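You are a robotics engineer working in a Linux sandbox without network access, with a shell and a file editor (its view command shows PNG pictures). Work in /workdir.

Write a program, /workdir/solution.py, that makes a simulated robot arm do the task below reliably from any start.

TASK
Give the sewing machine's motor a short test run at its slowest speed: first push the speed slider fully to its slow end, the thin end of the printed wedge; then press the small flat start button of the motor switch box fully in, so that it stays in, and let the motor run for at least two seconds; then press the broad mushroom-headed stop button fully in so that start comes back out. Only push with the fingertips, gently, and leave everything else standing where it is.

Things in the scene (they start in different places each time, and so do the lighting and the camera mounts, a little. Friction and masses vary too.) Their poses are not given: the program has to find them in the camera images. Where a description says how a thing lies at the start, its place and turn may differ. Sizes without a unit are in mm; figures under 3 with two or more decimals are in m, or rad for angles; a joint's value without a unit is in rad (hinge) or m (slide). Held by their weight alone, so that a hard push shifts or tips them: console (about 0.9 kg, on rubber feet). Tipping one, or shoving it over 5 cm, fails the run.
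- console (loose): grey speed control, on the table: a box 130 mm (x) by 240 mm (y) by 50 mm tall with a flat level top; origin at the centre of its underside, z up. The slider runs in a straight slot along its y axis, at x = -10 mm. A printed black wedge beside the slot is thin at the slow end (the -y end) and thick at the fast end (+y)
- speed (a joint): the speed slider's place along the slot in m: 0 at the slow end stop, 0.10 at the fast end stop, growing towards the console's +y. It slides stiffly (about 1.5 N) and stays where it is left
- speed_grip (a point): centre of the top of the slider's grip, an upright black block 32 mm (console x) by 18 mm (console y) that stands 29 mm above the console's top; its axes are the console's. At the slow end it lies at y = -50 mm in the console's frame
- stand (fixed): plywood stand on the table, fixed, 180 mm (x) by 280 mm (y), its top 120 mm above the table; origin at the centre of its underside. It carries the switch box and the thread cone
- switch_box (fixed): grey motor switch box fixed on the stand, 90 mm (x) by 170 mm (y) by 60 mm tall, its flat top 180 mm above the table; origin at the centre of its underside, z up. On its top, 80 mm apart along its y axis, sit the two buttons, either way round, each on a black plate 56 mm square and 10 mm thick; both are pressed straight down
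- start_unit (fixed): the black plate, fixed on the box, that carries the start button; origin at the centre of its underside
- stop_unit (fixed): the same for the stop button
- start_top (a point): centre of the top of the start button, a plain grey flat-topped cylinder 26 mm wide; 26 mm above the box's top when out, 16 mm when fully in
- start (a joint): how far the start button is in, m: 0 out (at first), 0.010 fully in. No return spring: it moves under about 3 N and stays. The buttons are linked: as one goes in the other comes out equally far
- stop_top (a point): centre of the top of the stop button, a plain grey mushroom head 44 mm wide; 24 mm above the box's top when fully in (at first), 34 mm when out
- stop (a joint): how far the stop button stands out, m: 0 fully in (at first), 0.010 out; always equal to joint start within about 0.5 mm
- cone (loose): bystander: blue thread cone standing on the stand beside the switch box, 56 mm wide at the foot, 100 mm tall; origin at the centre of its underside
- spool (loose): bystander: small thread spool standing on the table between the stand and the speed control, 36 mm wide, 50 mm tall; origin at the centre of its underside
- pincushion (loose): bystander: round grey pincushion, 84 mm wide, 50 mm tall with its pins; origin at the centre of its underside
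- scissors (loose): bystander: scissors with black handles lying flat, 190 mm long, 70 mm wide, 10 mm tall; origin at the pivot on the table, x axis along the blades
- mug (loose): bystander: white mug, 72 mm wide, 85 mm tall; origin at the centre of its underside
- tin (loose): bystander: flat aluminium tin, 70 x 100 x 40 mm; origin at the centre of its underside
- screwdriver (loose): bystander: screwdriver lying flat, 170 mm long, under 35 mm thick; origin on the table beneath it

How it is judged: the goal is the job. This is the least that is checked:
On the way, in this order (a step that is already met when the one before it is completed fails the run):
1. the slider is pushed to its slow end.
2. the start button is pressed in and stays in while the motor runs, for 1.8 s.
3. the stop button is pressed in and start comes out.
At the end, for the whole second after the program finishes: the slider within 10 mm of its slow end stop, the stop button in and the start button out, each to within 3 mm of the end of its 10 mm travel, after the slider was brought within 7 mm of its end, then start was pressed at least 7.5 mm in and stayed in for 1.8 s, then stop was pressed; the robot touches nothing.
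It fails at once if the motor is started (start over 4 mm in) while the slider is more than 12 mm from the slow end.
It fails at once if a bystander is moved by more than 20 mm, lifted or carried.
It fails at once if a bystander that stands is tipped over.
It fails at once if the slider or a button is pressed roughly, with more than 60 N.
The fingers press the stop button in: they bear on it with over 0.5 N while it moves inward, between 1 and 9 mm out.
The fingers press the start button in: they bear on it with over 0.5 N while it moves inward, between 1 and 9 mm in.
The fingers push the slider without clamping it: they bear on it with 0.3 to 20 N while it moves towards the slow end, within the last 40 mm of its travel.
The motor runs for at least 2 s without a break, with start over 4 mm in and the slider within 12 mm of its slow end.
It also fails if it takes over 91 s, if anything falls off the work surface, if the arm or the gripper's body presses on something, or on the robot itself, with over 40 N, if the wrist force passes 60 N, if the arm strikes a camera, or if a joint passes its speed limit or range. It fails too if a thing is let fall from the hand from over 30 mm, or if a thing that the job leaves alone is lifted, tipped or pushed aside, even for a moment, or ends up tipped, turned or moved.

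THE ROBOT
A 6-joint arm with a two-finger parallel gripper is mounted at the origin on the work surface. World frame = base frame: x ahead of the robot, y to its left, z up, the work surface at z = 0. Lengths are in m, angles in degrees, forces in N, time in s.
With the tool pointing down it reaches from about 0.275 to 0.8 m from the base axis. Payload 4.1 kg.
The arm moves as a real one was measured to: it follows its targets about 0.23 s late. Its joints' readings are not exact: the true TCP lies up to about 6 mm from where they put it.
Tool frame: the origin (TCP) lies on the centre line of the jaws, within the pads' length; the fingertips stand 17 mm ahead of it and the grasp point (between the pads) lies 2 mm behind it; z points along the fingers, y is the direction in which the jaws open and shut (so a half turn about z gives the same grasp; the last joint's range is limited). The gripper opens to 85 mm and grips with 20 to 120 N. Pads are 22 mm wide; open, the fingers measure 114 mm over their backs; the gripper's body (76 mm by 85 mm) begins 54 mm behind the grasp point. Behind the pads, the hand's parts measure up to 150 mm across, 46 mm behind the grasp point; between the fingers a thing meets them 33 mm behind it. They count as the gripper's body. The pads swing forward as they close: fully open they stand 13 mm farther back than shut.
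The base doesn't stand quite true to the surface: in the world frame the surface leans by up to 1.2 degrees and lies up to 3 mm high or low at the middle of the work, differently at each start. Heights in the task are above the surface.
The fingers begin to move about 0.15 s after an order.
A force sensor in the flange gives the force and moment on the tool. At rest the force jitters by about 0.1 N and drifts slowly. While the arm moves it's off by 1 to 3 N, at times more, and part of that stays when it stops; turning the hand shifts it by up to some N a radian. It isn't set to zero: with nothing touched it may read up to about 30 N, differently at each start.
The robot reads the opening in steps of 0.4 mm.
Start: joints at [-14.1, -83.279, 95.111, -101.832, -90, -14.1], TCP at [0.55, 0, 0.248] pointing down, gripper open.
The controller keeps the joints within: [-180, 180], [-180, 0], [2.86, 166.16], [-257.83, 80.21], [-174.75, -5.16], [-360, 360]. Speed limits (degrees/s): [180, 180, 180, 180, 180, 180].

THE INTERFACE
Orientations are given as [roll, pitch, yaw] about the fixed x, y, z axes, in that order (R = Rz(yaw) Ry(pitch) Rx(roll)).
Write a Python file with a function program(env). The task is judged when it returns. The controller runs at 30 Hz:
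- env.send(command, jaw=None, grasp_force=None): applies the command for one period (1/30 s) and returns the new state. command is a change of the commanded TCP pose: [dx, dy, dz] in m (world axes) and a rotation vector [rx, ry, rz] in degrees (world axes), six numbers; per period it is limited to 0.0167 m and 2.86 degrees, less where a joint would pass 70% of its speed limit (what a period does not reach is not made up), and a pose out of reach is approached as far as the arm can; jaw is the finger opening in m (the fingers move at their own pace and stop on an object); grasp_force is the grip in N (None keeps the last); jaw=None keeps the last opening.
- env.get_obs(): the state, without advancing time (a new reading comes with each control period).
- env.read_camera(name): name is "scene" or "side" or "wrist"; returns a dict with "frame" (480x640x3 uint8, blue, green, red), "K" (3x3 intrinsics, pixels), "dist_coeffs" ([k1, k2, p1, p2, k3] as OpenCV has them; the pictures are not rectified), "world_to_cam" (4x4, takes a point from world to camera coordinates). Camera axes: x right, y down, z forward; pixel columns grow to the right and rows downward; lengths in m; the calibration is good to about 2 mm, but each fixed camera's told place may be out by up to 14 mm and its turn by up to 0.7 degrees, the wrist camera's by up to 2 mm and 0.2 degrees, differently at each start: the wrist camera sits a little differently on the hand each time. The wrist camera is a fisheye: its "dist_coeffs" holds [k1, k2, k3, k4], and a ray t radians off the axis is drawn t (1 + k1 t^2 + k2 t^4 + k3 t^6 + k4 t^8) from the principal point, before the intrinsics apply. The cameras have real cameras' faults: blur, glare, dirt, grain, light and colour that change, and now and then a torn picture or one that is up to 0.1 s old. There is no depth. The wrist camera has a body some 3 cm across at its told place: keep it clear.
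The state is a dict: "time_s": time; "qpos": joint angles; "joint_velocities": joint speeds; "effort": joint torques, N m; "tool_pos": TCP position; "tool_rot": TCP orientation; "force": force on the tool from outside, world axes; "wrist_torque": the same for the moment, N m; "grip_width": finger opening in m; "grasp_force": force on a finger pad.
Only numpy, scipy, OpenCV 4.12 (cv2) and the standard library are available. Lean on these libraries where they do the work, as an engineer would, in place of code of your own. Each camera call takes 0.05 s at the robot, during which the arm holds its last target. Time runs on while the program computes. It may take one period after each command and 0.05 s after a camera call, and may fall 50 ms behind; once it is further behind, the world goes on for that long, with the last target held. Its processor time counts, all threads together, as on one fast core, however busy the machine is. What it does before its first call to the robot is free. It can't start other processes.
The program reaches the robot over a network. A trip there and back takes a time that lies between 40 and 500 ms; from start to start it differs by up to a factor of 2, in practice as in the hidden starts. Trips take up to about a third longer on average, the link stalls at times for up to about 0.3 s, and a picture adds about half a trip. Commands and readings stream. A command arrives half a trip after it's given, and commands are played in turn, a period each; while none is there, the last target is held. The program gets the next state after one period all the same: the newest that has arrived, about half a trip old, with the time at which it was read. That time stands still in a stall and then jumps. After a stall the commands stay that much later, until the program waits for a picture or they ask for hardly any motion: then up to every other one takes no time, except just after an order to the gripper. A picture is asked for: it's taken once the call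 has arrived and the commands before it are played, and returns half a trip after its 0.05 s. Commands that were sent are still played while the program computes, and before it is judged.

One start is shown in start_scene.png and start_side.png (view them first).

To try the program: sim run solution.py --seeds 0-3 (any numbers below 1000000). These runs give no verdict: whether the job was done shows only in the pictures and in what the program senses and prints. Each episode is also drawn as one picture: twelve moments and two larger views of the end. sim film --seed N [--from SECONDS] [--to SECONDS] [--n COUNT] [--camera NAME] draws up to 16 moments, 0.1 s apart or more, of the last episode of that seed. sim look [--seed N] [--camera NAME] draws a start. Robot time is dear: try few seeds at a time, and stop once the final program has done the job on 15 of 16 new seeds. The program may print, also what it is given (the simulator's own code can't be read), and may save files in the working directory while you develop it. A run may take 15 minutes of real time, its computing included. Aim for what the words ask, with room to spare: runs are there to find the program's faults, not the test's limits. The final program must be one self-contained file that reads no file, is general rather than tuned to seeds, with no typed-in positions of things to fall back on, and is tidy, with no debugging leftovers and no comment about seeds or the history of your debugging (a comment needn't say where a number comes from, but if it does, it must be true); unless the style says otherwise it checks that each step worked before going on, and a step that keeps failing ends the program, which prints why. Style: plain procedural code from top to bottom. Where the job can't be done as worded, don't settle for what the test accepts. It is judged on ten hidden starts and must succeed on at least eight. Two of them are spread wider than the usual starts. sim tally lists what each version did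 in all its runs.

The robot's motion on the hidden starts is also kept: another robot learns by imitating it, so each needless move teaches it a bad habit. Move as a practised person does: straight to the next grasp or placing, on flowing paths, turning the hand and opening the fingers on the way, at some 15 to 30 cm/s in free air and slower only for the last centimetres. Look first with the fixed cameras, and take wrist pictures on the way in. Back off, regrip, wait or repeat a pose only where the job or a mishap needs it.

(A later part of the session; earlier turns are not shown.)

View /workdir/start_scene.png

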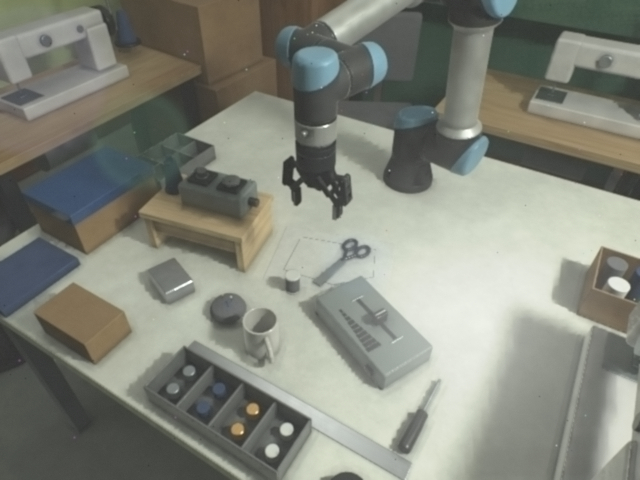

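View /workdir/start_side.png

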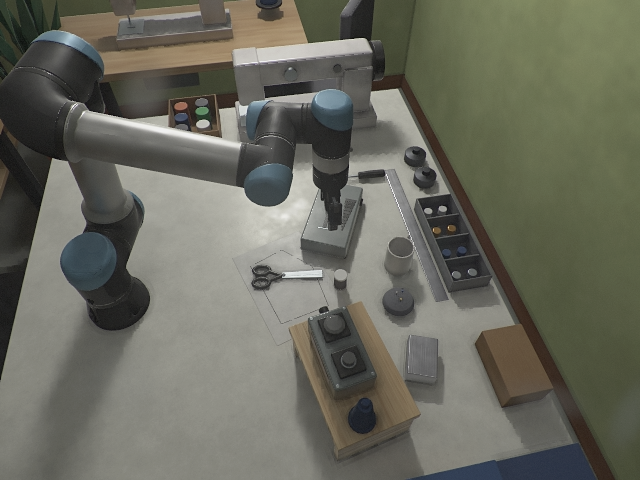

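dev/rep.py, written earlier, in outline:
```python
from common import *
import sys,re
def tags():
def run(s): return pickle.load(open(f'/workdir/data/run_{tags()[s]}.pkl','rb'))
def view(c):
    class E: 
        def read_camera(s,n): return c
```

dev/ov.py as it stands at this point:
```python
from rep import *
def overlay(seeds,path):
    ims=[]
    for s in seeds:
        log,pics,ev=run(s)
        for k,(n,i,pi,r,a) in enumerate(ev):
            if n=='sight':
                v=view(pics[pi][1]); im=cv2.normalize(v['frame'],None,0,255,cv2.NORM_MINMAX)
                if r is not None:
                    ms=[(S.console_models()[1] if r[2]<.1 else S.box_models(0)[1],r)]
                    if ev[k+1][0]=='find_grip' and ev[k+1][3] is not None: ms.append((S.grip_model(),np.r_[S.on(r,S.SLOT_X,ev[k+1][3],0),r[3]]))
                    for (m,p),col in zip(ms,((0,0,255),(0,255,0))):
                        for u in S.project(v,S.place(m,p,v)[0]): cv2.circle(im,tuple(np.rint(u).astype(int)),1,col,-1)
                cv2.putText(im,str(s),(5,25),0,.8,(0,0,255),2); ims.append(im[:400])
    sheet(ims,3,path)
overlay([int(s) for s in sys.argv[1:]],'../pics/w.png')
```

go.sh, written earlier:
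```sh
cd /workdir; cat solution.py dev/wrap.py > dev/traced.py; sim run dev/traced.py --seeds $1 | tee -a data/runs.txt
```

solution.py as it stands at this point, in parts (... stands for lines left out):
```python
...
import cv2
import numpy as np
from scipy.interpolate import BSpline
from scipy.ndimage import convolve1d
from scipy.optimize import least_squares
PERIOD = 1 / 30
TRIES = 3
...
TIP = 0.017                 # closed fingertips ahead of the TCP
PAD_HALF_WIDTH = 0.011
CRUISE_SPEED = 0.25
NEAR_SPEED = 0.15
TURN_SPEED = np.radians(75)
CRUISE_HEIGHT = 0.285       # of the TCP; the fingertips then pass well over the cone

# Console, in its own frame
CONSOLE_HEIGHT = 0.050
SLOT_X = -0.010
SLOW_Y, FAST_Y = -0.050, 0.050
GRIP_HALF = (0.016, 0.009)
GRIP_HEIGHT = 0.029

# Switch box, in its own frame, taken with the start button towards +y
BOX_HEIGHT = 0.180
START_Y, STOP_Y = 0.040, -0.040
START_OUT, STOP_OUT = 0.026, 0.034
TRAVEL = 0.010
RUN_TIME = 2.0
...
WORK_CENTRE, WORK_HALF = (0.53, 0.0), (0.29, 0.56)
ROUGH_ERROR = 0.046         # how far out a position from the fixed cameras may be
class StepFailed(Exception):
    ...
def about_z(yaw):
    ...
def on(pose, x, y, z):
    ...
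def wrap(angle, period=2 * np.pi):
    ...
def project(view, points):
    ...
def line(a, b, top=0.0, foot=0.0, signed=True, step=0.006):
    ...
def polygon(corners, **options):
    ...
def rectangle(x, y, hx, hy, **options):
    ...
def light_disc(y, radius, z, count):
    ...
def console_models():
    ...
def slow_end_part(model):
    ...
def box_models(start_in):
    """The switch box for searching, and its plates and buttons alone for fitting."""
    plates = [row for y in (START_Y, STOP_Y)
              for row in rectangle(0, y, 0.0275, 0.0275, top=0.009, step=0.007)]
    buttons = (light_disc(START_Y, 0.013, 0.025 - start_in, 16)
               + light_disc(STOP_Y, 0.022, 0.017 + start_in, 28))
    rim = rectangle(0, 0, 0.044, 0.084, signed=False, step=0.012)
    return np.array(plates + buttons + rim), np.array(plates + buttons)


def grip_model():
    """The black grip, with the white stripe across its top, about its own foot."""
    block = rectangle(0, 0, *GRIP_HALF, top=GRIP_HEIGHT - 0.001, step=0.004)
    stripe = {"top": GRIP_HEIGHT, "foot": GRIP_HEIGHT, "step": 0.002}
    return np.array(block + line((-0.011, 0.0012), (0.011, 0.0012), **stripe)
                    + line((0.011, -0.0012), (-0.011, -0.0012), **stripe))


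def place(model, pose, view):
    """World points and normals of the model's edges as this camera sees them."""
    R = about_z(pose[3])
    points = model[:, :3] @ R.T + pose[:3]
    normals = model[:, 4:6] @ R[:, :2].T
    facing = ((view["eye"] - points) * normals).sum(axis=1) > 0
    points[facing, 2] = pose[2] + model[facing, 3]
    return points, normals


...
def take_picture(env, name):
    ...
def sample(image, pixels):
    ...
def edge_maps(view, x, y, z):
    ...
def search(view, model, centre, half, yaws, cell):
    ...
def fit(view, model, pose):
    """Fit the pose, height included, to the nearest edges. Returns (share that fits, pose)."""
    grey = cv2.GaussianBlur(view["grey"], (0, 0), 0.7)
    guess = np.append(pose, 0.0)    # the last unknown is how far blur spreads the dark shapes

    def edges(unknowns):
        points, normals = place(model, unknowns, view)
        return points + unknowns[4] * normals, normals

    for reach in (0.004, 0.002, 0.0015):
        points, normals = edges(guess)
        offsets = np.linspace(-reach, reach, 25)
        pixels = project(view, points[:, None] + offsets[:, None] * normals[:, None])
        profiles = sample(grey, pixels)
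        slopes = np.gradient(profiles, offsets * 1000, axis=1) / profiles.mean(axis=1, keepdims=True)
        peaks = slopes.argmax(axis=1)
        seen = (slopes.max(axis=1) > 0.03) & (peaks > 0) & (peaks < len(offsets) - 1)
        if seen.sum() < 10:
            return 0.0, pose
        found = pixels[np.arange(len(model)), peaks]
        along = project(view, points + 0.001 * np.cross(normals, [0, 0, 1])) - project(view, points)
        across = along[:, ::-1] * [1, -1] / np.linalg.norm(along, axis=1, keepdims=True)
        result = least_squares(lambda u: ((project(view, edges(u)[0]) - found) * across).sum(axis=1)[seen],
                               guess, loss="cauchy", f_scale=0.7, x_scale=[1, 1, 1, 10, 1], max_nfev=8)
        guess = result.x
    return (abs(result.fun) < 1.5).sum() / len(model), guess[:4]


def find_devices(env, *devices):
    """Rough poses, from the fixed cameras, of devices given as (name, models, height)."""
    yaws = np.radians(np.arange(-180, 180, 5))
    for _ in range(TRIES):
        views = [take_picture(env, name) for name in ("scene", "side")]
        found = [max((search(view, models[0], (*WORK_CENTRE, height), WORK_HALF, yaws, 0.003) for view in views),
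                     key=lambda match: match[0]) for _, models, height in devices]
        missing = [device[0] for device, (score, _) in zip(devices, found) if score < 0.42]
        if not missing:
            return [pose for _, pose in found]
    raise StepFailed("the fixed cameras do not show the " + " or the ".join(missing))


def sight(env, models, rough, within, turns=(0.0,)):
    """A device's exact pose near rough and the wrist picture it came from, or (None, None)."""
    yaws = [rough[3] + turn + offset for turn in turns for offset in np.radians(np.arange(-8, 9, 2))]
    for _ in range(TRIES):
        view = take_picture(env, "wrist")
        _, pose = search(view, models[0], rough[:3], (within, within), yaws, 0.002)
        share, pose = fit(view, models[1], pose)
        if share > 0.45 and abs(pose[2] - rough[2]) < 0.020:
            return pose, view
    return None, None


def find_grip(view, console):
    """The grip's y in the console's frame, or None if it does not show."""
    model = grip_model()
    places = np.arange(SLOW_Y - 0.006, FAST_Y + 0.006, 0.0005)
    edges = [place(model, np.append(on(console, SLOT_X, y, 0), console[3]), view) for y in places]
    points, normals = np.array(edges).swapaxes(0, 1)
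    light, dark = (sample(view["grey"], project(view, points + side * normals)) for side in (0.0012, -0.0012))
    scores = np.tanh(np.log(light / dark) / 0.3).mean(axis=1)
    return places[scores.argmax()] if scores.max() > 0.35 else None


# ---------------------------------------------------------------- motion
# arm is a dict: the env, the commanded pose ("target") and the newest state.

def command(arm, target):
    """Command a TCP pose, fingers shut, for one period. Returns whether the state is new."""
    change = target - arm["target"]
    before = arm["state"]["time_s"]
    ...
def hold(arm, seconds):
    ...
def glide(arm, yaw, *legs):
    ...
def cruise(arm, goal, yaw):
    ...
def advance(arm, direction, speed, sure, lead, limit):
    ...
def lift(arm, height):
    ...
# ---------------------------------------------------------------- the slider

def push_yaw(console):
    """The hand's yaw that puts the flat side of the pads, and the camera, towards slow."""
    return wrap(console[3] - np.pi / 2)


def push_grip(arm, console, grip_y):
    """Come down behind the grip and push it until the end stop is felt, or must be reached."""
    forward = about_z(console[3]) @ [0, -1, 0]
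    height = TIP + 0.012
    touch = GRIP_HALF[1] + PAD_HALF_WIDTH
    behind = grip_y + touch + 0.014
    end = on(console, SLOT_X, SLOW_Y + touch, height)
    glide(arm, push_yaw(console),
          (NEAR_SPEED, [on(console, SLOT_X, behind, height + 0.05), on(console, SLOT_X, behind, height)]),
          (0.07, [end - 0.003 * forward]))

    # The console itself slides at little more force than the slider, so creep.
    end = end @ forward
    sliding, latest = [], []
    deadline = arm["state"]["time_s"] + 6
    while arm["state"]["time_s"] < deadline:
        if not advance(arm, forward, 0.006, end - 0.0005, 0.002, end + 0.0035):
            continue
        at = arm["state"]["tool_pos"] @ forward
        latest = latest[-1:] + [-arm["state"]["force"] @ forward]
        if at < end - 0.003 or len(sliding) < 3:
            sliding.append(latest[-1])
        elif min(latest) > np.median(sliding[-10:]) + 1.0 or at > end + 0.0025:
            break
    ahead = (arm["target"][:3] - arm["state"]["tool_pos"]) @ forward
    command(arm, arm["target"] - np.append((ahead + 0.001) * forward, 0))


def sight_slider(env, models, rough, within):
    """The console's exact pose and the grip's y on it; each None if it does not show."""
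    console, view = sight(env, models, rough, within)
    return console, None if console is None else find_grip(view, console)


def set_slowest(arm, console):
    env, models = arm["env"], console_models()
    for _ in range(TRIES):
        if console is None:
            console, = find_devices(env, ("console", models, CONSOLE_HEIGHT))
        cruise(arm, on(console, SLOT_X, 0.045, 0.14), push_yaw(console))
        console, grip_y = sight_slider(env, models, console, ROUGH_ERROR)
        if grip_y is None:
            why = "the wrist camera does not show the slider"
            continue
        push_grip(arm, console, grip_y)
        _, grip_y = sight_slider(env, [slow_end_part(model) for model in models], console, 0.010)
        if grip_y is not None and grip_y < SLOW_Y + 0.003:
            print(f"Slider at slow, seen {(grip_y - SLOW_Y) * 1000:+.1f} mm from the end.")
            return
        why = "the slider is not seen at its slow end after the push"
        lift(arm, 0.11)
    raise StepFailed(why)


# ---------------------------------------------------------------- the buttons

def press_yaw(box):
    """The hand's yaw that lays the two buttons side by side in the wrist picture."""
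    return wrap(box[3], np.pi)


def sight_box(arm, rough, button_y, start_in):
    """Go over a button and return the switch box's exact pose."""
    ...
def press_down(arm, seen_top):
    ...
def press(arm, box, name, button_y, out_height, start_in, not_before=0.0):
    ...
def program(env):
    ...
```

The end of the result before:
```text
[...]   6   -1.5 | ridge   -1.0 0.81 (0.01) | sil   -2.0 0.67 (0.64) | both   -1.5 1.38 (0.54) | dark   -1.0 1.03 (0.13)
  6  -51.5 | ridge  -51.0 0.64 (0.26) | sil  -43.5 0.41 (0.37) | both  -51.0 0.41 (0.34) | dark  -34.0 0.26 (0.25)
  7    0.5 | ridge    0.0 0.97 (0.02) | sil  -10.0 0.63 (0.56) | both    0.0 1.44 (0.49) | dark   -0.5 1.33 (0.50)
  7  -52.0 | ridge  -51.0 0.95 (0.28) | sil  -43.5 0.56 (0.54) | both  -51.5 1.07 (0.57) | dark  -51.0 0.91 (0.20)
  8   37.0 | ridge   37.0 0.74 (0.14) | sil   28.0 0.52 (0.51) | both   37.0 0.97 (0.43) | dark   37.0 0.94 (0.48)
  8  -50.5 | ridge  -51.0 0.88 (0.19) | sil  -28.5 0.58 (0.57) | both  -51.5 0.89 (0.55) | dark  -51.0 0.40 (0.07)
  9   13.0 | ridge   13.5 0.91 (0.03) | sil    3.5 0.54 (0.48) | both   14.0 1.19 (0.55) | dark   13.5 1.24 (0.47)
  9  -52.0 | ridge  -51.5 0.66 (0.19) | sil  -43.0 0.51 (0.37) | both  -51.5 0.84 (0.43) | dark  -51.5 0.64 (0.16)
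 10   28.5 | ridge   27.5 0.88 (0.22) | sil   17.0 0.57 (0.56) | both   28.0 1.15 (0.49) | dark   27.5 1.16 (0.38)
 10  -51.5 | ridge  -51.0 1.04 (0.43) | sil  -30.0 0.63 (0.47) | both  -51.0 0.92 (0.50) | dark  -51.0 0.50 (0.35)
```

```bash
cd /workdir/dev; cat > bt.py <<'E'
from rep import *
D=[]
for s in sorted(tags()):
    log,pics,ev=run(s)
    e=[e for e in ev if e[0]=='sight'][-1]; p=[e for e in ev if e[0]=='press_down'][0]
    D.append((view(pics[e[2]][1]),e[3],log[p[1]-1,7]+.0003-.033))
def model(rim=.017,r=.022,top=.009,foot=0,st=.025,h=.0275):
    pl=[row for y in (.04,-.04) for row in S.rectangle(0,y,h,h,top=top,foot=foot,step=.007)]
    return np.array(pl+S.light_disc(.04,.013,st,16)+S.light_disc(-.04,r,rim,28))
np.set_printoptions(precision=1)
for k in [{},dict(rim=.015),dict(rim=.016),dict(rim=.019),dict(h=.028),dict(h=.027),dict(top=.008),dict(top=.008,rim=.016),dict(st=.026),dict(r=.0215),dict(foot=.002),dict(top=.008,rim=.016,h=.028)]:
    R=[S.fit(v,model(**k),p) for v,p,z in D]; e=np.array([d[2]-r[1][2] for d,r in zip(D,R)])*1000; sh=[r[0] for r in R]
    print(k,e,'%.2f %.2f share %.2f %.2f'%(e.mean(),e.std(),np.mean(sh),min(sh)))
E
python3 bt.py; python3 ov.py 6 8 10
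```

View /workdir/pics/w.png

```text
{} [-0.2  0.4  4.8  1.7  2.1  2.9  1.9  1.2  1.7 -1.4  2. ] 1.55 1.54 share 0.79 0.59
{'rim': 0.015} [-1.2 -0.9  5.4  0.9  1.2  2.4  1.1  0.9 -0.3 -1.9  0.4] 0.75 1.90 share 0.74 0.59
{'rim': 0.016} [-1.1 -0.3  4.9  1.2  1.7  2.2  1.1  1.1  1.2 -1.7  1.4] 1.08 1.67 share 0.77 0.56
{'rim': 0.019} [1.3 1.6 7.  2.9 3.3 3.9 2.8 2.4 3.4 0.4 3.8] 2.98 1.64 share 0.81 0.64
{'h': 0.028} [ 0.6  1.2  6.7  3.9  1.9  3.8  3.   1.8  0.2 -0.4  3.2] 2.36 1.94 share 0.75 0.67
{'h': 0.027} [-0.8 -0.2  3.6  0.4  1.4  1.8 -0.6  0.8  1.3 -2.   0.5] 0.57 1.44 share 0.80 0.60
{'top': 0.008} [-0.2  0.1  3.8  1.4  1.7  2.5  0.5  0.9  1.9 -1.6  1.9] 1.19 1.41 share 0.82 0.63
{'top': 0.008, 'rim': 0.016} [-0.9 -0.5  3.8  1.1  1.5  2.  -0.2  1.   1.3 -2.2  1.4] 0.76 1.54 share 0.81 0.62
{'st': 0.026} [ 0.   0.4  4.9  2.2  2.4  2.9  1.6  1.7  2.1 -1.4  1.8] 1.70 1.56 share 0.79 0.58
{'r': 0.0215} [-0.4 -0.5  3.2  0.6  1.4  2.3 -0.7  0.6  1.3 -1.8  1. ] 0.64 1.37 share 0.80 0.57
{'foot': 0.002} [-0.   0.8  5.   1.3  2.5  2.8  1.2  1.6  1.4 -0.7  2.9] 1.70 1.49 share 0.79 0.57
{'top': 0.008, 'rim': 0.016, 'h': 0.028} [-0.7 -0.   6.6  2.3  1.6  3.1  0.9  1.3  0.  -1.4  1.9] 1.42 2.07 share 0.75 0.65
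```

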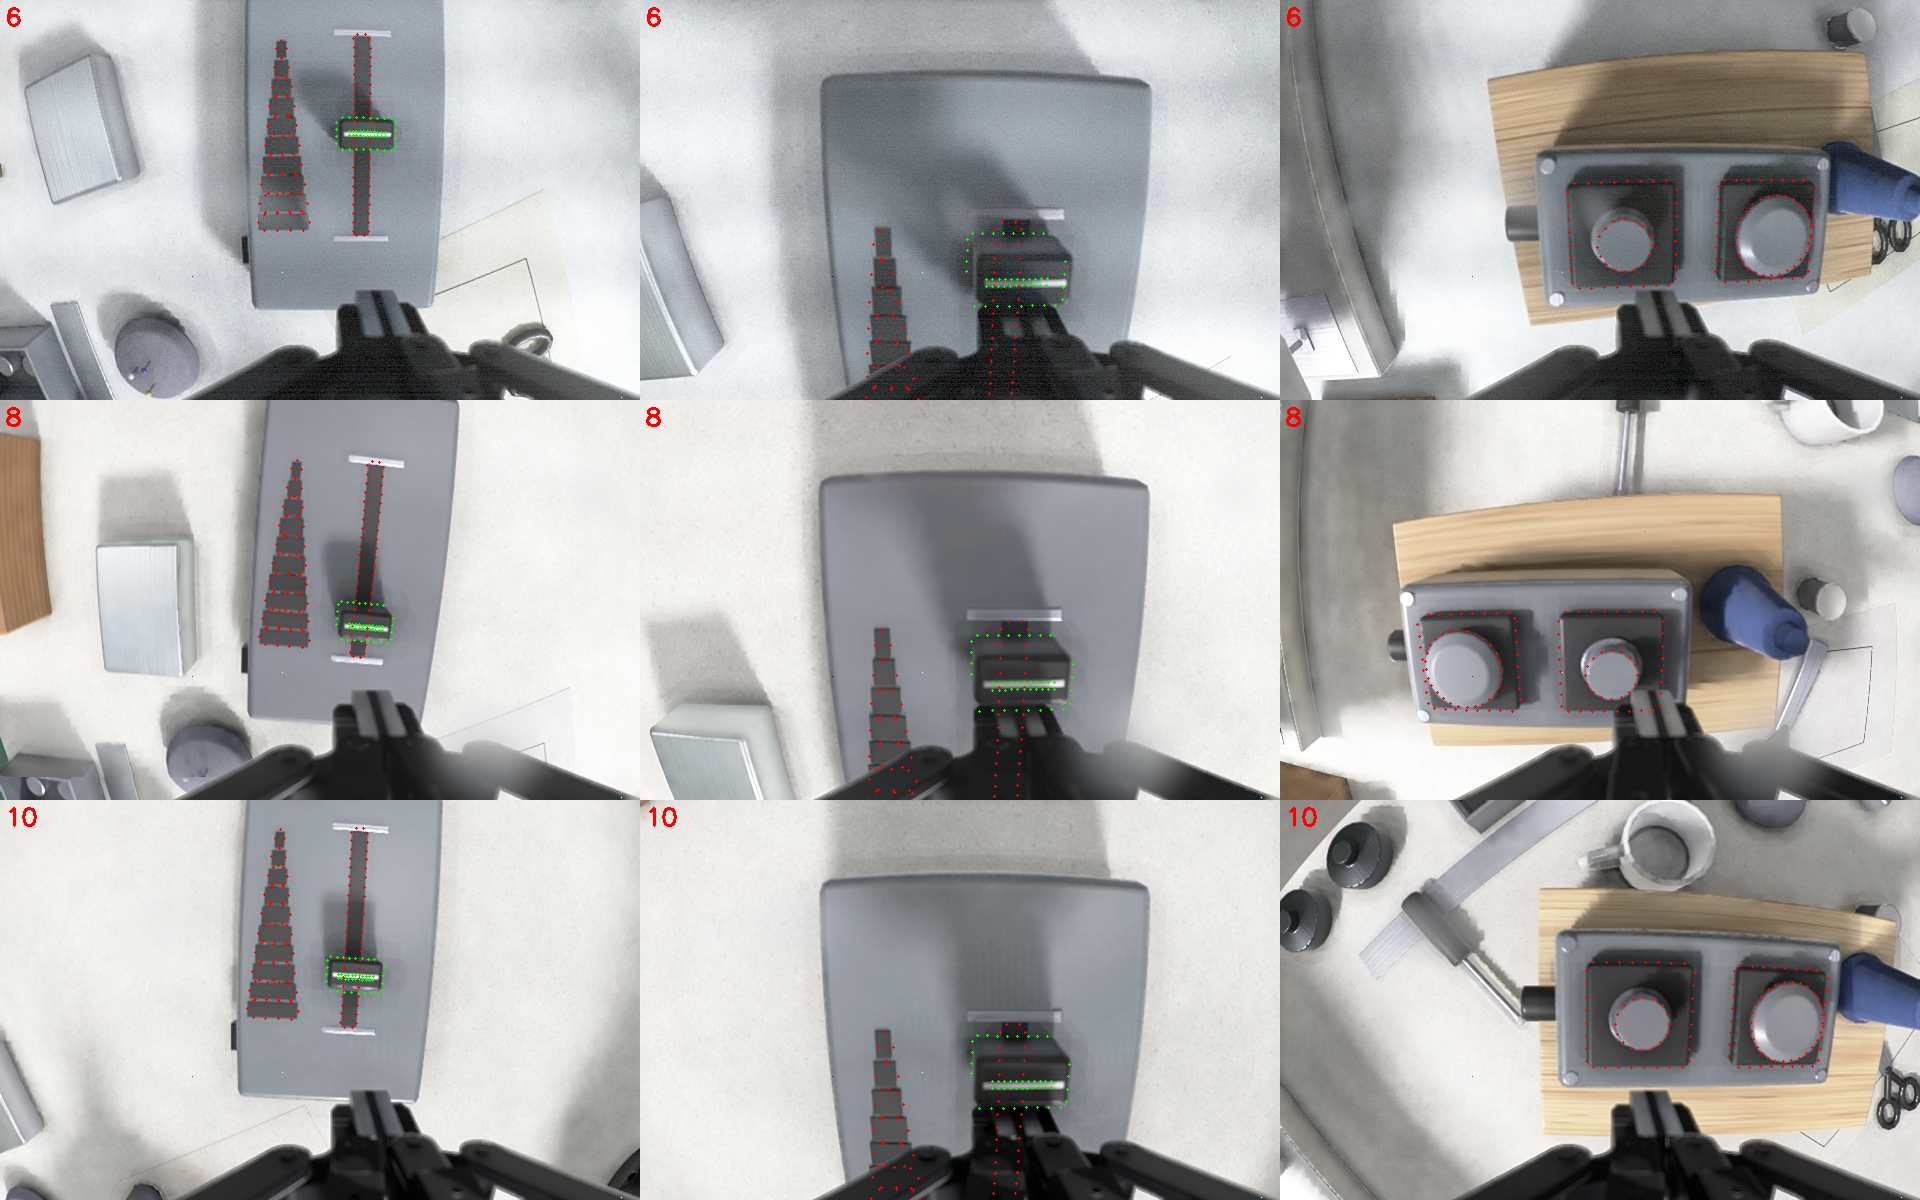

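```bash
cd /workdir; python3 - <<'E'
s=open('solution.py').read()
def rep(a,b):
    global s
    assert s.count(a)==1,a
    s=s.replace(a,b)
def between(a,b,new):
    global s
    i=s.index(a); j=s.index(b,i); s=s[:i]+new+s[j:]
between("def grip_model(","def place(","")
rep("GRIP_HALF = (0.016, 0.009)","GRIP_HALF_LENGTH = 0.009")
rep("GRIP_HALF[1]","GRIP_HALF_LENGTH")
rep("top=0.009","top=0.008"); rep("STOP_Y, 0.022,","STOP_Y, 0.0215,")
between("def find_grip(","# ---------------------------------------------------------------- motion",'''def find_grip(view, console):
    """The grip's y on the console, by the white stripe across its black top, or None."""
    x, y = np.meshgrid(SLOT_X + np.linspace(-0.011, 0.011, 12), np.arange(SLOW_Y - 0.010, FAST_Y + 0.010, 0.0005))
    points = np.dstack([x, y, np.full_like(x, GRIP_HEIGHT)]) @ about_z(console[3]).T + console[:3]
    profile = np.log(sample(view["grey"], project(view, points))).mean(axis=1)
    windows = np.lib.stride_tricks.sliding_window_view(profile, 25)
    flanks = np.maximum(windows[:, :7].mean(axis=1), windows[:, -7:].mean(axis=1))
    contrast = windows[:, 11:14].mean(axis=1) - flanks
    return y[contrast.argmax() + 12, 0] if contrast.max() > 0.25 else None


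''')
between("def push_grip(","def sight_slider(",'''def push_grip(arm, console, grip_y):
    """Come down behind the grip and push it to the slow end. Returns whether the stop was felt."""
    forward = about_z(console[3]) @ [0, -1, 0]
    height = TIP + 0.012
    touch = GRIP_HALF_LENGTH + PAD_HALF_WIDTH
    behind = grip_y + touch + 0.014
    end = on(console, SLOT_X, SLOW_Y + touch, height)
    glide(arm, push_yaw(console),
          (NEAR_SPEED, [on(console, SLOT_X, behind, height + 0.05), on(console, SLOT_X, behind, height)]),
          (0.07, [end - 0.003 * forward]))

    # The console itself slides at little more force than the slider, so creep.
    end = end @ forward
    sliding, latest, felt = [], [], False
    deadline = arm["state"]["time_s"] + 6
    while not felt and arm["state"]["time_s"] < deadline:
        if not advance(arm, forward, 0.006, end - 0.001, 0.002, end + 0.0035):
            continue
        at = arm["state"]["tool_pos"] @ forward
        latest = latest[-1:] + [-arm["state"]["force"] @ forward]
        if at > end + 0.0025:
            break
        if at < end - 0.003 or len(sliding) < 3:
            sliding.append(latest[-1])
        else:
            felt = min(latest) > np.median(sliding[-10:]) + 1.0
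    ahead = (arm["target"][:3] - arm["state"]["tool_pos"]) @ forward
    command(arm, arm["target"] - np.append((ahead + 0.001) * forward, 0))
    return felt


''')
between("def set_slowest(","# ---------------------------------------------------------------- the buttons",'''def set_slowest(arm, console):
    """Bring the slider to its slow end; the end stop must be felt, or the grip seen there."""
    env, models = arm["env"], console_models()
    for _ in range(TRIES):
        if console is None:
            console, = find_devices(env, ("console", models, CONSOLE_HEIGHT))
        cruise(arm, on(console, SLOT_X, 0.045, 0.14), push_yaw(console))
        console, grip_y = sight_slider(env, models, console, ROUGH_ERROR)
        if grip_y is None:
            why = "the wrist camera does not show the slider"
            continue
        if push_grip(arm, console, grip_y):
            print("The slider is at its slow end: the stop was felt.")
            return
        _, grip_y = sight_slider(env, [slow_end_part(model) for model in models], console, 0.010)
        if grip_y is not None and grip_y < SLOW_Y + 0.003:
            print("The slider is at its slow end: it is seen there.")
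            return
        why = "the slider does not reach its slow end"
        lift(arm, 0.11)
    raise StepFailed(why)


''')
open('solution.py','w').write(s)
E
cd dev; cat > chk.py <<'E'
from rep import *
# true and false sightings
def sg(v,models,rough,turns):
    yaws=[rough[3]+t+o for t in turns for o in np.radians(np.arange(-8,9,2))]
    sc,p=S.search(v,models[0],rough[:3],(.046,.046),yaws,.002); sh,p=S.fit(v,models[1],p); return sc,sh,p
for s in range(11):
    log,pics,ev=run(s); W=[view(p[1]) for p in pics if p[0]=='wrist']; con,box=[e[3] for e in ev if e[0]=='find_devices'][0]
    cm,bm=S.console_models(),S.box_models(0)
    a=sg(W[0],cm,con,(0,)); b=sg(W[-1],bm,box,(0,np.pi))
    fl=sg(W[-1],bm,b[2]+[0,0,0,np.pi],(0,))
    wrong=[sg(W[0],cm,con+[.08,0,0,0],(0,)),sg(W[0],cm,con+[0,0,0,np.pi],(0,)),sg(W[-1],bm,box+[.1,0,0,0],(0,np.pi)),sg(W[0],bm,con*[1,1,0,1]+[0,0,.18,0],(0,np.pi))]
    print(s,'con %.2f %.2f grip %.4f box %.2f %.2f flipped %.2f %.2f'%(*a[:2],S.find_grip(W[0],a[2]),*b[:2],*fl[:2]),' wrong',['%.2f/%.2f'%w[:2] for w in wrong])
# clearance: lowest fingertip height near the box during the two transits
class E:
    def __init__(s): s.c=np.array([.55,0,.2483]); s.L=[]
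    def send(s,c,jaw): s.c=s.c+c[:3]; s.L.append(s.c); return {'time_s':len(s.L)}
for s in range(28):
    d=load(s)
    class C:
        def read_camera(_,n): return d[n]
    con,box=S.find_devices(C(),('c',S.console_models(),.05),('b',S.box_models(0),.18))
    e=E(); arm=dict(env=e,state={'time_s':0},target=np.r_[e.c,0])
    S.cruise(arm,S.on(con,-.01,.045,.14),S.push_yaw(con)); n=len(e.L)
    S.glide(arm,S.push_yaw(con),(.15,[S.on(con,-.01,.084,.029)]),(.07,[S.on(con,-.01,-.03,.029)])); n2=len(e.L)
    S.cruise(arm,S.on(box,0,.04,.1),S.press_yaw(box))
    L=np.array(e.L); r=np.hypot(*(L[:,:2]-box[:2]).T); tip=L[:,2]-.017
    i=np.arange(len(L))>18
    print(s,'dist %.2f'%np.hypot(*(con-box)[:2]),'tip min within .2: %.3f  within .25: %.3f'%(tip[i&(r<.2)].min(),tip[i&(r<.25)].min()),'T %.1f %.1f'%(n/30,(len(L)-n2)/30))
E
python3 chk.py
```

```text
0 con 0.55 0.93 grip 0.0080 box 0.46 0.56 flipped 0.34 0.34  wrong ['0.16/0.15', '0.26/0.36', '0.16/0.25', '0.13/0.24']
1 con 0.66 0.94 grip 0.0235 box 0.60 0.81 flipped 0.44 0.51  wrong ['0.19/0.24', '0.34/0.38', '0.13/0.21', '0.24/0.26']
2 con 0.63 0.89 grip 0.0240 box 0.64 0.79 flipped 0.40 0.29  wrong ['0.21/0.22', '0.29/0.36', '0.20/0.23', '0.21/0.13']
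3 con 0.65 0.95 grip 0.0435 box 0.58 0.80 flipped 0.43 0.53  wrong ['0.30/0.32', '0.31/0.38', '0.26/0.24', '0.22/0.18']
4 con 0.68 0.92 grip 0.0080 box 0.65 0.85 flipped 0.50 0.47  wrong ['0.26/0.46', '0.35/0.37', '0.25/0.30', '0.21/0.26']
5 con 0.64 0.95 grip 0.0225 box 0.65 0.92 flipped 0.41 0.57  wrong ['0.18/0.22', '0.36/0.36', '0.17/0.19', '0.22/0.20']
6 con 0.63 0.92 grip -0.0010 box 0.60 0.81 flipped 0.43 0.43  wrong ['0.25/0.33', '0.31/0.39', '0.22/0.43', '0.25/0.32']
7 con 0.63 0.95 grip 0.0000 box 0.64 0.78 flipped 0.43 0.56  wrong ['0.35/0.46', '0.34/0.39', '0.24/0.31', '0.21/0.24']
8 con 0.67 0.88 grip 0.0370 box 0.56 0.60 flipped 0.43 0.49  wrong ['0.31/0.35', '0.31/0.36', '0.21/0.27', '0.24/0.17']
9 con 0.58 0.95 grip 0.0135 box 0.65 0.81 flipped 0.47 0.64  wrong ['0.18/0.22', '0.35/0.39', '0.16/0.22', '0.22/0.17']
10 con 0.66 0.90 grip 0.0275 box 0.65 0.86 flipped 0.43 0.43  wrong ['0.22/0.36', '0.30/0.38', '0.20/0.22', '0.19/0.28']
0 dist 0.47 tip min within .2: 0.263  within .25: 0.263 T 1.9 3.0
1 dist 0.51 tip min within .2: 0.263  within .25: 0.263 T 1.8 2.9
2 dist 0.49 tip min within .2: 0.263  within .25: 0.263 T 2.3 3.3
3 dist 0.45 tip min within .2: 0.263  within .25: 0.263 T 2.3 3.0
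4 dist 0.55 tip min within .2: 0.263  within .25: 0.263 T 1.9 3.6
5 dist 0.48 tip min within .2: 0.263  within .25: 0.263 T 1.9 3.1
6 dist 0.49 tip min within .2: 0.263  within .25: 0.263 T 1.9 3.3
7 dist 0.47 tip min within .2: 0.263  within .25: 0.263 T 1.8 3.0
8 dist 0.57 tip min within .2: 0.263  within .25: 0.263 T 1.9 3.3
9 dist 0.41 tip min within .2: 0.263  within .25: 0.263 T 2.1 2.5
10 dist 0.53 tip min within .2: 0.263  within .25: 0.263 T 2.1 3.5
11 dist 0.49 tip min within .2: 0.263  within .25: 0.263 T 1.7 3.3
12 dist 0.49 tip min within .2: 0.263  within .25: 0.263 T 2.3 3.2
13 dist 0.46 tip min within .2: 0.263  within .25: 0.263 T 2.2 3.0
14 dist 0.45 tip min within .2: 0.263  within .25: 0.263 T 2.2 3.0
15 dist 0.57 tip min within .2: 0.263  within .25: 0.263 T 1.7 3.7
16 dist 0.50 tip min within .2: 0.263  within .25: 0.263 T 2.2 3.2
17 dist 0.51 tip min within .2: 0.263  within .25: 0.263 T 1.7 3.1
18 dist 0.47 tip min within .2: 0.263  within .25: 0.263 T 1.9 2.8
19 dist 0.47 tip min within .2: 0.263  within .25: 0.263 T 2.0 2.8
20 dist 0.48 tip min within .2: 0.263  within .25: 0.263 T 1.9 3.1
21 dist 0.50 tip min within .2: 0.263  within .25: 0.263 T 1.8 3.1
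22 dist 0.40 tip min within .2: 0.263  within .25: 0.263 T 2.1 2.5
23 dist 0.51 tip min within .2: 0.263  within .25: 0.263 T 2.0 3.4
24 dist 0.46 tip min within .2: 0.263  within .25: 0.263 T 1.9 3.0
25 dist 0.50 tip min within .2: 0.263  within .25: 0.263 T 1.7 3.1
26 dist 0.49 tip min within .2: 0.263  within .25: 0.263 T 2.1 3.3
27 dist 0.42 tip min within .2: 0.263  within .25: 0.263 T 2.2 2.9
```

```bash
cd /workdir/dev; cat > cv.py <<'E'
from rep import *
import inspect,time
src=inspect.getsource(S.fit)
V={'now':src,
 'b':src.replace('(0.004, 0.002, 0.0015)','(0.005, 0.003, 0.002, 0.0015)').replace('f_scale=0.7','f_scale=500*reach'),
 'c':src.replace('(0.004, 0.002, 0.0015)','(0.005, 0.004, 0.0025, 0.0015)').replace('f_scale=0.7','f_scale=500*reach').replace('max_nfev=8','max_nfev=15')}
F={}
for k,v in V.items():
    ns=dict(vars(S)); exec(v,ns); F[k]=ns['fit']
np.set_printoptions(precision=1)
T={k:0 for k in F}
for s in range(11):
    log,pics,ev=run(s); W=[view(p[1]) for p in pics if p[0]=='wrist']; con,box=[e[3] for e in ev if e[0]=='find_devices'][0]
    p=[e for e in ev if e[0]=='press_down'][0]; zt=log[p[1]-1,7]+.0003-.033
    for v,m,r,z0 in ((W[-1],S.box_models(0),box,zt),(W[0],S.console_models(),con,[e[3] for e in ev if e[0]=='sight'][0][2])):
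        P=[S.search(v,m[0],[*r[:2],z0+dz],(.046,.046),r[3]+np.radians(np.arange(-8,9,2)),.002)[1] for dz in (-.014,-.007,0,.007,.014)]
        l='%2d'%s
        for k,f in F.items():
            t=time.process_time(); R=[f(v,m[1],p) for p in P]; T[k]+=(time.process_time()-t)/110
            l+=' | %s %s %.2f'%(k,' '.join('%5.1f'%((z0-q[2])*1000) for _,q in R),min(a for a,_ in R))
        print(l)
print(T)
E
python3 cv.py
```

```text
 0 | now  -0.8  -1.8  -1.2  -1.0 -15.7 0.43 | b  -1.1  -1.1  -0.8  -1.0  -0.8 0.85 | c  -1.0  -0.7  -0.8  -1.2  -1.1 0.84
 0 | now  -0.0   0.1   0.2   0.1   0.0 0.93 | b   0.5   0.1   0.1   0.2   0.3 0.93 | c  -0.1  -0.1   0.1   0.0   0.1 0.93
 1 | now   3.2  -0.9  -1.0  -0.9 -11.5 0.58 | b  -0.7  -0.8  -0.6  -0.8  -0.7 0.75 | c  -0.7  -0.6  -0.9  -0.7  -0.7 0.78
 1 | now  -0.3   0.0   0.4   0.1  -0.4 0.93 | b  -0.0   0.1   0.5   0.1   0.0 0.94 | c   0.1   0.3   0.1  -0.0   0.1 0.94
 2 | now   2.7   2.1   1.1   1.2 -10.4 0.51 | b   2.5   2.6   2.4   1.9   1.2 0.77 | c   2.5   2.6   2.8   2.4   1.2 0.74
 2 | now   1.1   0.6   0.8   0.9   0.7 0.89 | b   0.6   0.7   1.0   1.1   0.6 0.89 | c   0.9   1.1   1.3   0.8   0.9 0.89
 3 | now   2.0   0.1   0.0  -0.1 -14.3 0.56 | b   0.3  -0.0   0.0   0.1  -7.8 0.50 | c   0.1  -0.0   0.0  -0.3  -0.3 0.77
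 3 | now   3.4  -0.1  -0.0  -0.2  -0.4 0.67 | b  -0.3  -0.2  -0.3  -0.3  -0.3 0.93 | c  -0.4  -0.5  -0.2  -0.4  -0.3 0.93
 4 | now   1.1   1.3   1.1  -4.3  -6.8 0.53 | b   1.0   1.0   1.2   1.2   1.2 0.81 | c   1.1   1.1   1.1   1.2   1.1 0.83
 4 | now   0.5  -0.0   0.2  -0.2  -3.7 0.61 | b   0.5  -0.0   0.0   0.2   0.4 0.92 | c   0.3   0.3   0.1   0.5   0.1 0.92
 5 | now   2.0   1.6   1.8   1.6  -6.9 0.47 | b   1.8   1.8   1.7   1.8   1.8 0.90 | c   1.9   1.9   1.9   1.9   1.8 0.90
 5 | now  -0.0   0.2  -0.3  -0.3  -1.3 0.87 | b  -0.0  -0.1  -0.2  -0.4  -0.0 0.92 | c  -0.2   0.1  -0.0   0.0  -0.2 0.95
 6 | now   0.5  -1.2  -1.1  -0.9 -15.7 0.52 | b  -1.2  -1.1  -0.8  -1.3  -2.8 0.67 | c  -1.2  -1.0  -1.0  -1.2  -1.0 0.84
 6 | now  -0.0   0.1   0.0  -0.6  -0.6 0.86 | b   0.2   0.4  -0.0   0.2   0.5 0.91 | c   0.3   0.0  -0.1   0.4   0.2 0.92
 7 | now   1.8   0.2   0.2   0.0 -11.8 0.60 | b   0.4   0.2   0.3   0.2   0.2 0.62 | c   0.1   0.3  -0.1   0.3   0.2 0.71
 7 | now  -0.3  -0.3  -0.4  -0.1  -0.2 0.94 | b  -0.2  -0.3  -0.2  -0.3   0.3 0.93 | c   0.0  -0.8  -0.3  -0.6  -0.1 0.94
 8 | now   0.8   0.5   1.1  -6.4 -13.2 0.56 | b   1.1   1.0   1.0   1.0  -6.8 0.50 | c   1.0   1.2   1.1   1.1   0.9 0.60
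 8 | now   0.1   0.1  -0.3   0.5   0.7 0.89 | b   0.1   0.1   0.7   0.2   0.2 0.88 | c   0.2   0.2   0.1   0.1   0.5 0.89
 9 | now   1.7  -2.4  -2.3  -2.4  -2.2 0.77 | b  -2.2  -2.2  -2.3  -2.3  -2.3 0.79 | c  -2.2  -2.1  -2.2  -2.2  -2.1 0.78
 9 | now  -0.4  -0.3  -0.2  -0.3  -0.9 0.93 | b  -0.3  -0.1  -0.2  -0.2  -0.4 0.94 | c  -0.6  -0.2  -0.1  -0.3  -0.0 0.94
10 | now   8.6   0.8   0.9   0.6  -9.2 0.48 | b   1.0   0.8   0.6   0.8   0.8 0.88 | c   0.7   0.8   0.8   0.6   0.6 0.85
10 | now   0.4  -0.0  -0.0   0.1   0.0 0.88 | b   0.6   0.7  -0.0   0.1   0.2 0.88 | c  -0.1   0.3   0.0   0.2   0.2 0.87
{'now': 0.015999925436363627, 'b': 0.019278658163636376, 'c': 0.019913786781818158}
```

```bash
cd /workdir; python3 - <<'E'
s=open('solution.py').read()
for a,b in (('(0.004, 0.002, 0.0015)','(0.005, 0.004, 0.0025, 0.0015)'),
 ('guess, loss="cauchy", f_scale=0.7, x_scale=[1, 1, 1, 10, 1], max_nfev=8)','guess, loss="cauchy", f_scale=500 * reach, x_scale=[1, 1, 1, 10, 1], max_nfev=15)'),
 ('share > 0.45','share > 0.5')):
    assert s.count(a)==1; s=s.replace(a,b)
open('solution.py','w').write(s)
E
cat solution.py - > dev/faults.py <<'E'

_n={}
def _count(k): _n[k]=_n.get(k,0)+1; return _n[k]
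_sight,_push,_press=sight,push_grip,press_down
def sight(env,models,rough,within,turns=(0.0,)):
    if within>.02 and _count(('s',len(turns)))==1: print('inject: lost'); return None,None
    return _sight(env,models,rough,within,turns)
def push_grip(arm,console,grip_y):
    if _count('p')==1:
        print('inject: short push'); _push(arm,np.append(on(console,0,.012,0),console[3]),grip_y-.012); return False
    _push(arm,console,grip_y); return False
def press_down(arm,top):
    if _count('d') in (1,3): print('inject: no press'); return None
    return _press(arm,top)
E
sim run dev/faults.py --seeds 11; bash dev/go.sh 12-15 | grep -v drawn; cd dev; python3 rep.py 12 13 14 15
```

```text
seed 11: ran (32.75 s, 0.99 s of it while the program computed)
  peaks (forces smoothed over 0.04 s; joint_speed as a share of its limit): {'wrist_N': 17.19, 'joint_speed': 0.35}
  printed:
    inject: lost
    inject: short push
    The slider is at its slow end: it is seen there.
    inject: lost
    inject: no press
    The start button is fully in at 24.6 s.
    inject: no press
    The stop button is fully in at 30.5 s.
    Test run done.
seed 11 drawn, picture: /workdir/pics/film_42_11.png
1 run
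seed 12: ran (20.17 s, 0.41 s of it while the program computed)
  peaks (forces smoothed over 0.04 s; joint_speed as a share of its limit): {'wrist_N': 11.64, 'joint_speed': 0.43}
  printed:
    The slider is at its slow end: the stop was felt.
    The start button is fully in at 13.4 s.
    The stop button is fully in at 17.9 s.
    Test run done.
    tag cdaf8d25
seed 13: ran (19.42 s, 0.52 s of it while the program computed)
  peaks (forces smoothed over 0.04 s; joint_speed as a share of its limit): {'wrist_N': 17.3, 'joint_speed': 0.53}
  printed:
    The slider is at its slow end: the stop was felt.
    The start button is fully in at 13.2 s.
    The stop button is fully in at 17.1 s.
    Test run done.
    tag c6d48809
seed 14: ran (21.15 s, 0.5 s of it while the program computed)
  peaks (forces smoothed over 0.04 s; joint_speed as a share of its limit): {'wrist_N': 12.86, 'joint_speed': 0.41}
  printed:
    The slider is at its slow end: the stop was felt.
    The start button is fully in at 14.2 s.
    The stop button is fully in at 18.8 s.
    Test run done.
    tag cc63a02b
seed 15: ran (20.23 s, 0.69 s of it while the program computed)
  peaks (forces smoothed over 0.04 s; joint_speed as a share of its limit): {'wrist_N': 11.9, 'joint_speed': 0.36}
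  printed:
    The slider is at its slow end: the stop was felt.
    The start button is fully in at 13.3 s.
    The stop button is fully in at 18.0 s.
    Test run done.
    tag c96fda53
4 run
--- seed 12 pics 4
 search ['0.61', '0.39', '0.49', '0.58', '0.57', '0.56'] fit ['0.92', '0.88']
 rough ['419.0 330.0 50.0 0.0', '587.0 -135.0 180.0 -175.0']
 sight 405.5 330.1 47.6 1.8
 grip 0.028500000000000074
 push -41.1:0.2 -34.2:0.1 -27.8:0.1 -20.5:-0.5 -14.1:0.2 -9.1:-0.4 -6.2:-0.6 -4.2:-0.5 -3.3:-0.2 -2.5:-0.6 -1.8:-0.4 -1.5:-0.0 -1.2:0.1 -1.0:2.1 -0.5:2.7 -0.1:2.6
 sight 598.4 -147.3 188.7 -174.2
 press ok=0.22162133779823137 bottom -0.1  peak 10.5  t 11.42-13.41 soft 2.8
 press ok=0.228333368403456 bottom -1.3  peak 11.3  t 14.59-17.89 soft 2.7
--- seed 13 pics 4
 search ['0.68', '0.35', '0.44', '0.59', '0.66', '0.64'] fit ['0.94', '0.91']
 rough ['602.0 297.0 50.0 -35.0', '470.0 -141.0 180.0 155.0']
 sight 608.3 294.8 54.0 -34.4
 grip 0.03650000000000008
 push -28.8:0.3 -21.9:0.1 -15.8:0.1 -10.0:0.1 -6.7:-0.6 -4.6:-0.4 -3.4:-0.2 -2.6:-0.5 -2.0:-0.7 -1.8:-0.8 -1.2:-1.1 -0.9:-0.9 -0.6:-0.5 -0.4:1.6 -0.1:2.0 0.3:2.0
 sight 478.7 -146.1 184.2 156.9
 press ok=0.21715405597102633 bottom -0.0  peak 16.8  t 11.41-13.20 soft 3.0
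 press ok=0.2250955700901102 bottom -0.1  peak 15.6  t 14.38-17.12 soft 3.0
--- seed 14 pics 4
 search ['0.66', '0.40', '0.53', '0.55', '0.65', '0.65'] fit ['0.94', '0.83']
 rough ['641.0 309.0 50.0 5.0', '572.0 -138.0 180.0 -175.0']
 sight 645.0 303.4 51.3 3.8
 grip 0.03150000000000008
 push -16.3:-0.1 -10.7:-0.4 -6.9:-0.3 -4.8:-1.1 -3.6:-0.9 -2.7:-0.5 -2.0:-0.6 -1.6:-1.0 -1.3:-0.7 -1.3:-0.8 -1.0:-0.9 -0.5:-0.6 -0.0:-0.2 0.1:1.6 0.1:3.0 0.4:3.1
 sight 574.4 -131.9 184.4 -174.2
 press ok=0.2191187793235888 bottom 1.7  peak 11.5  t 11.99-14.16 soft 3.0
 press ok=0.22608329935463664 bottom -1.0  peak 12.3  t 15.32-18.75 soft 3.0
--- seed 15 pics 4
 search ['0.57', '0.58', '0.59', '0.29', '0.61', '0.50'] fit ['0.94', '0.73']
 rough ['509.0 -189.0 50.0 0.0', '497.0 384.0 180.0 -5.0']
 sight 520.9 -187.7 47.9 -1.2
 grip -0.0034999999999999545
 push -34.6:0.9 -27.9:0.8 -21.0:1.2 -14.6:0.7 -9.8:0.5 -6.2:0.9 -4.4:1.3 -3.3:1.2 -2.5:1.0 -1.9:0.6 -1.5:0.6 -1.2:1.1 -0.9:1.1 -0.6:5.5 -0.3:4.6 0.1:4.5
 sight 497.2 385.6 189.0 -6.3
 press ok=0.2220028832262335 bottom -0.0  peak 10.2  t 11.10-13.26 soft 3.1
 press ok=0.22808463482187374 bottom -1.9  peak 11.6  t 14.43-17.96 soft 2.6
```

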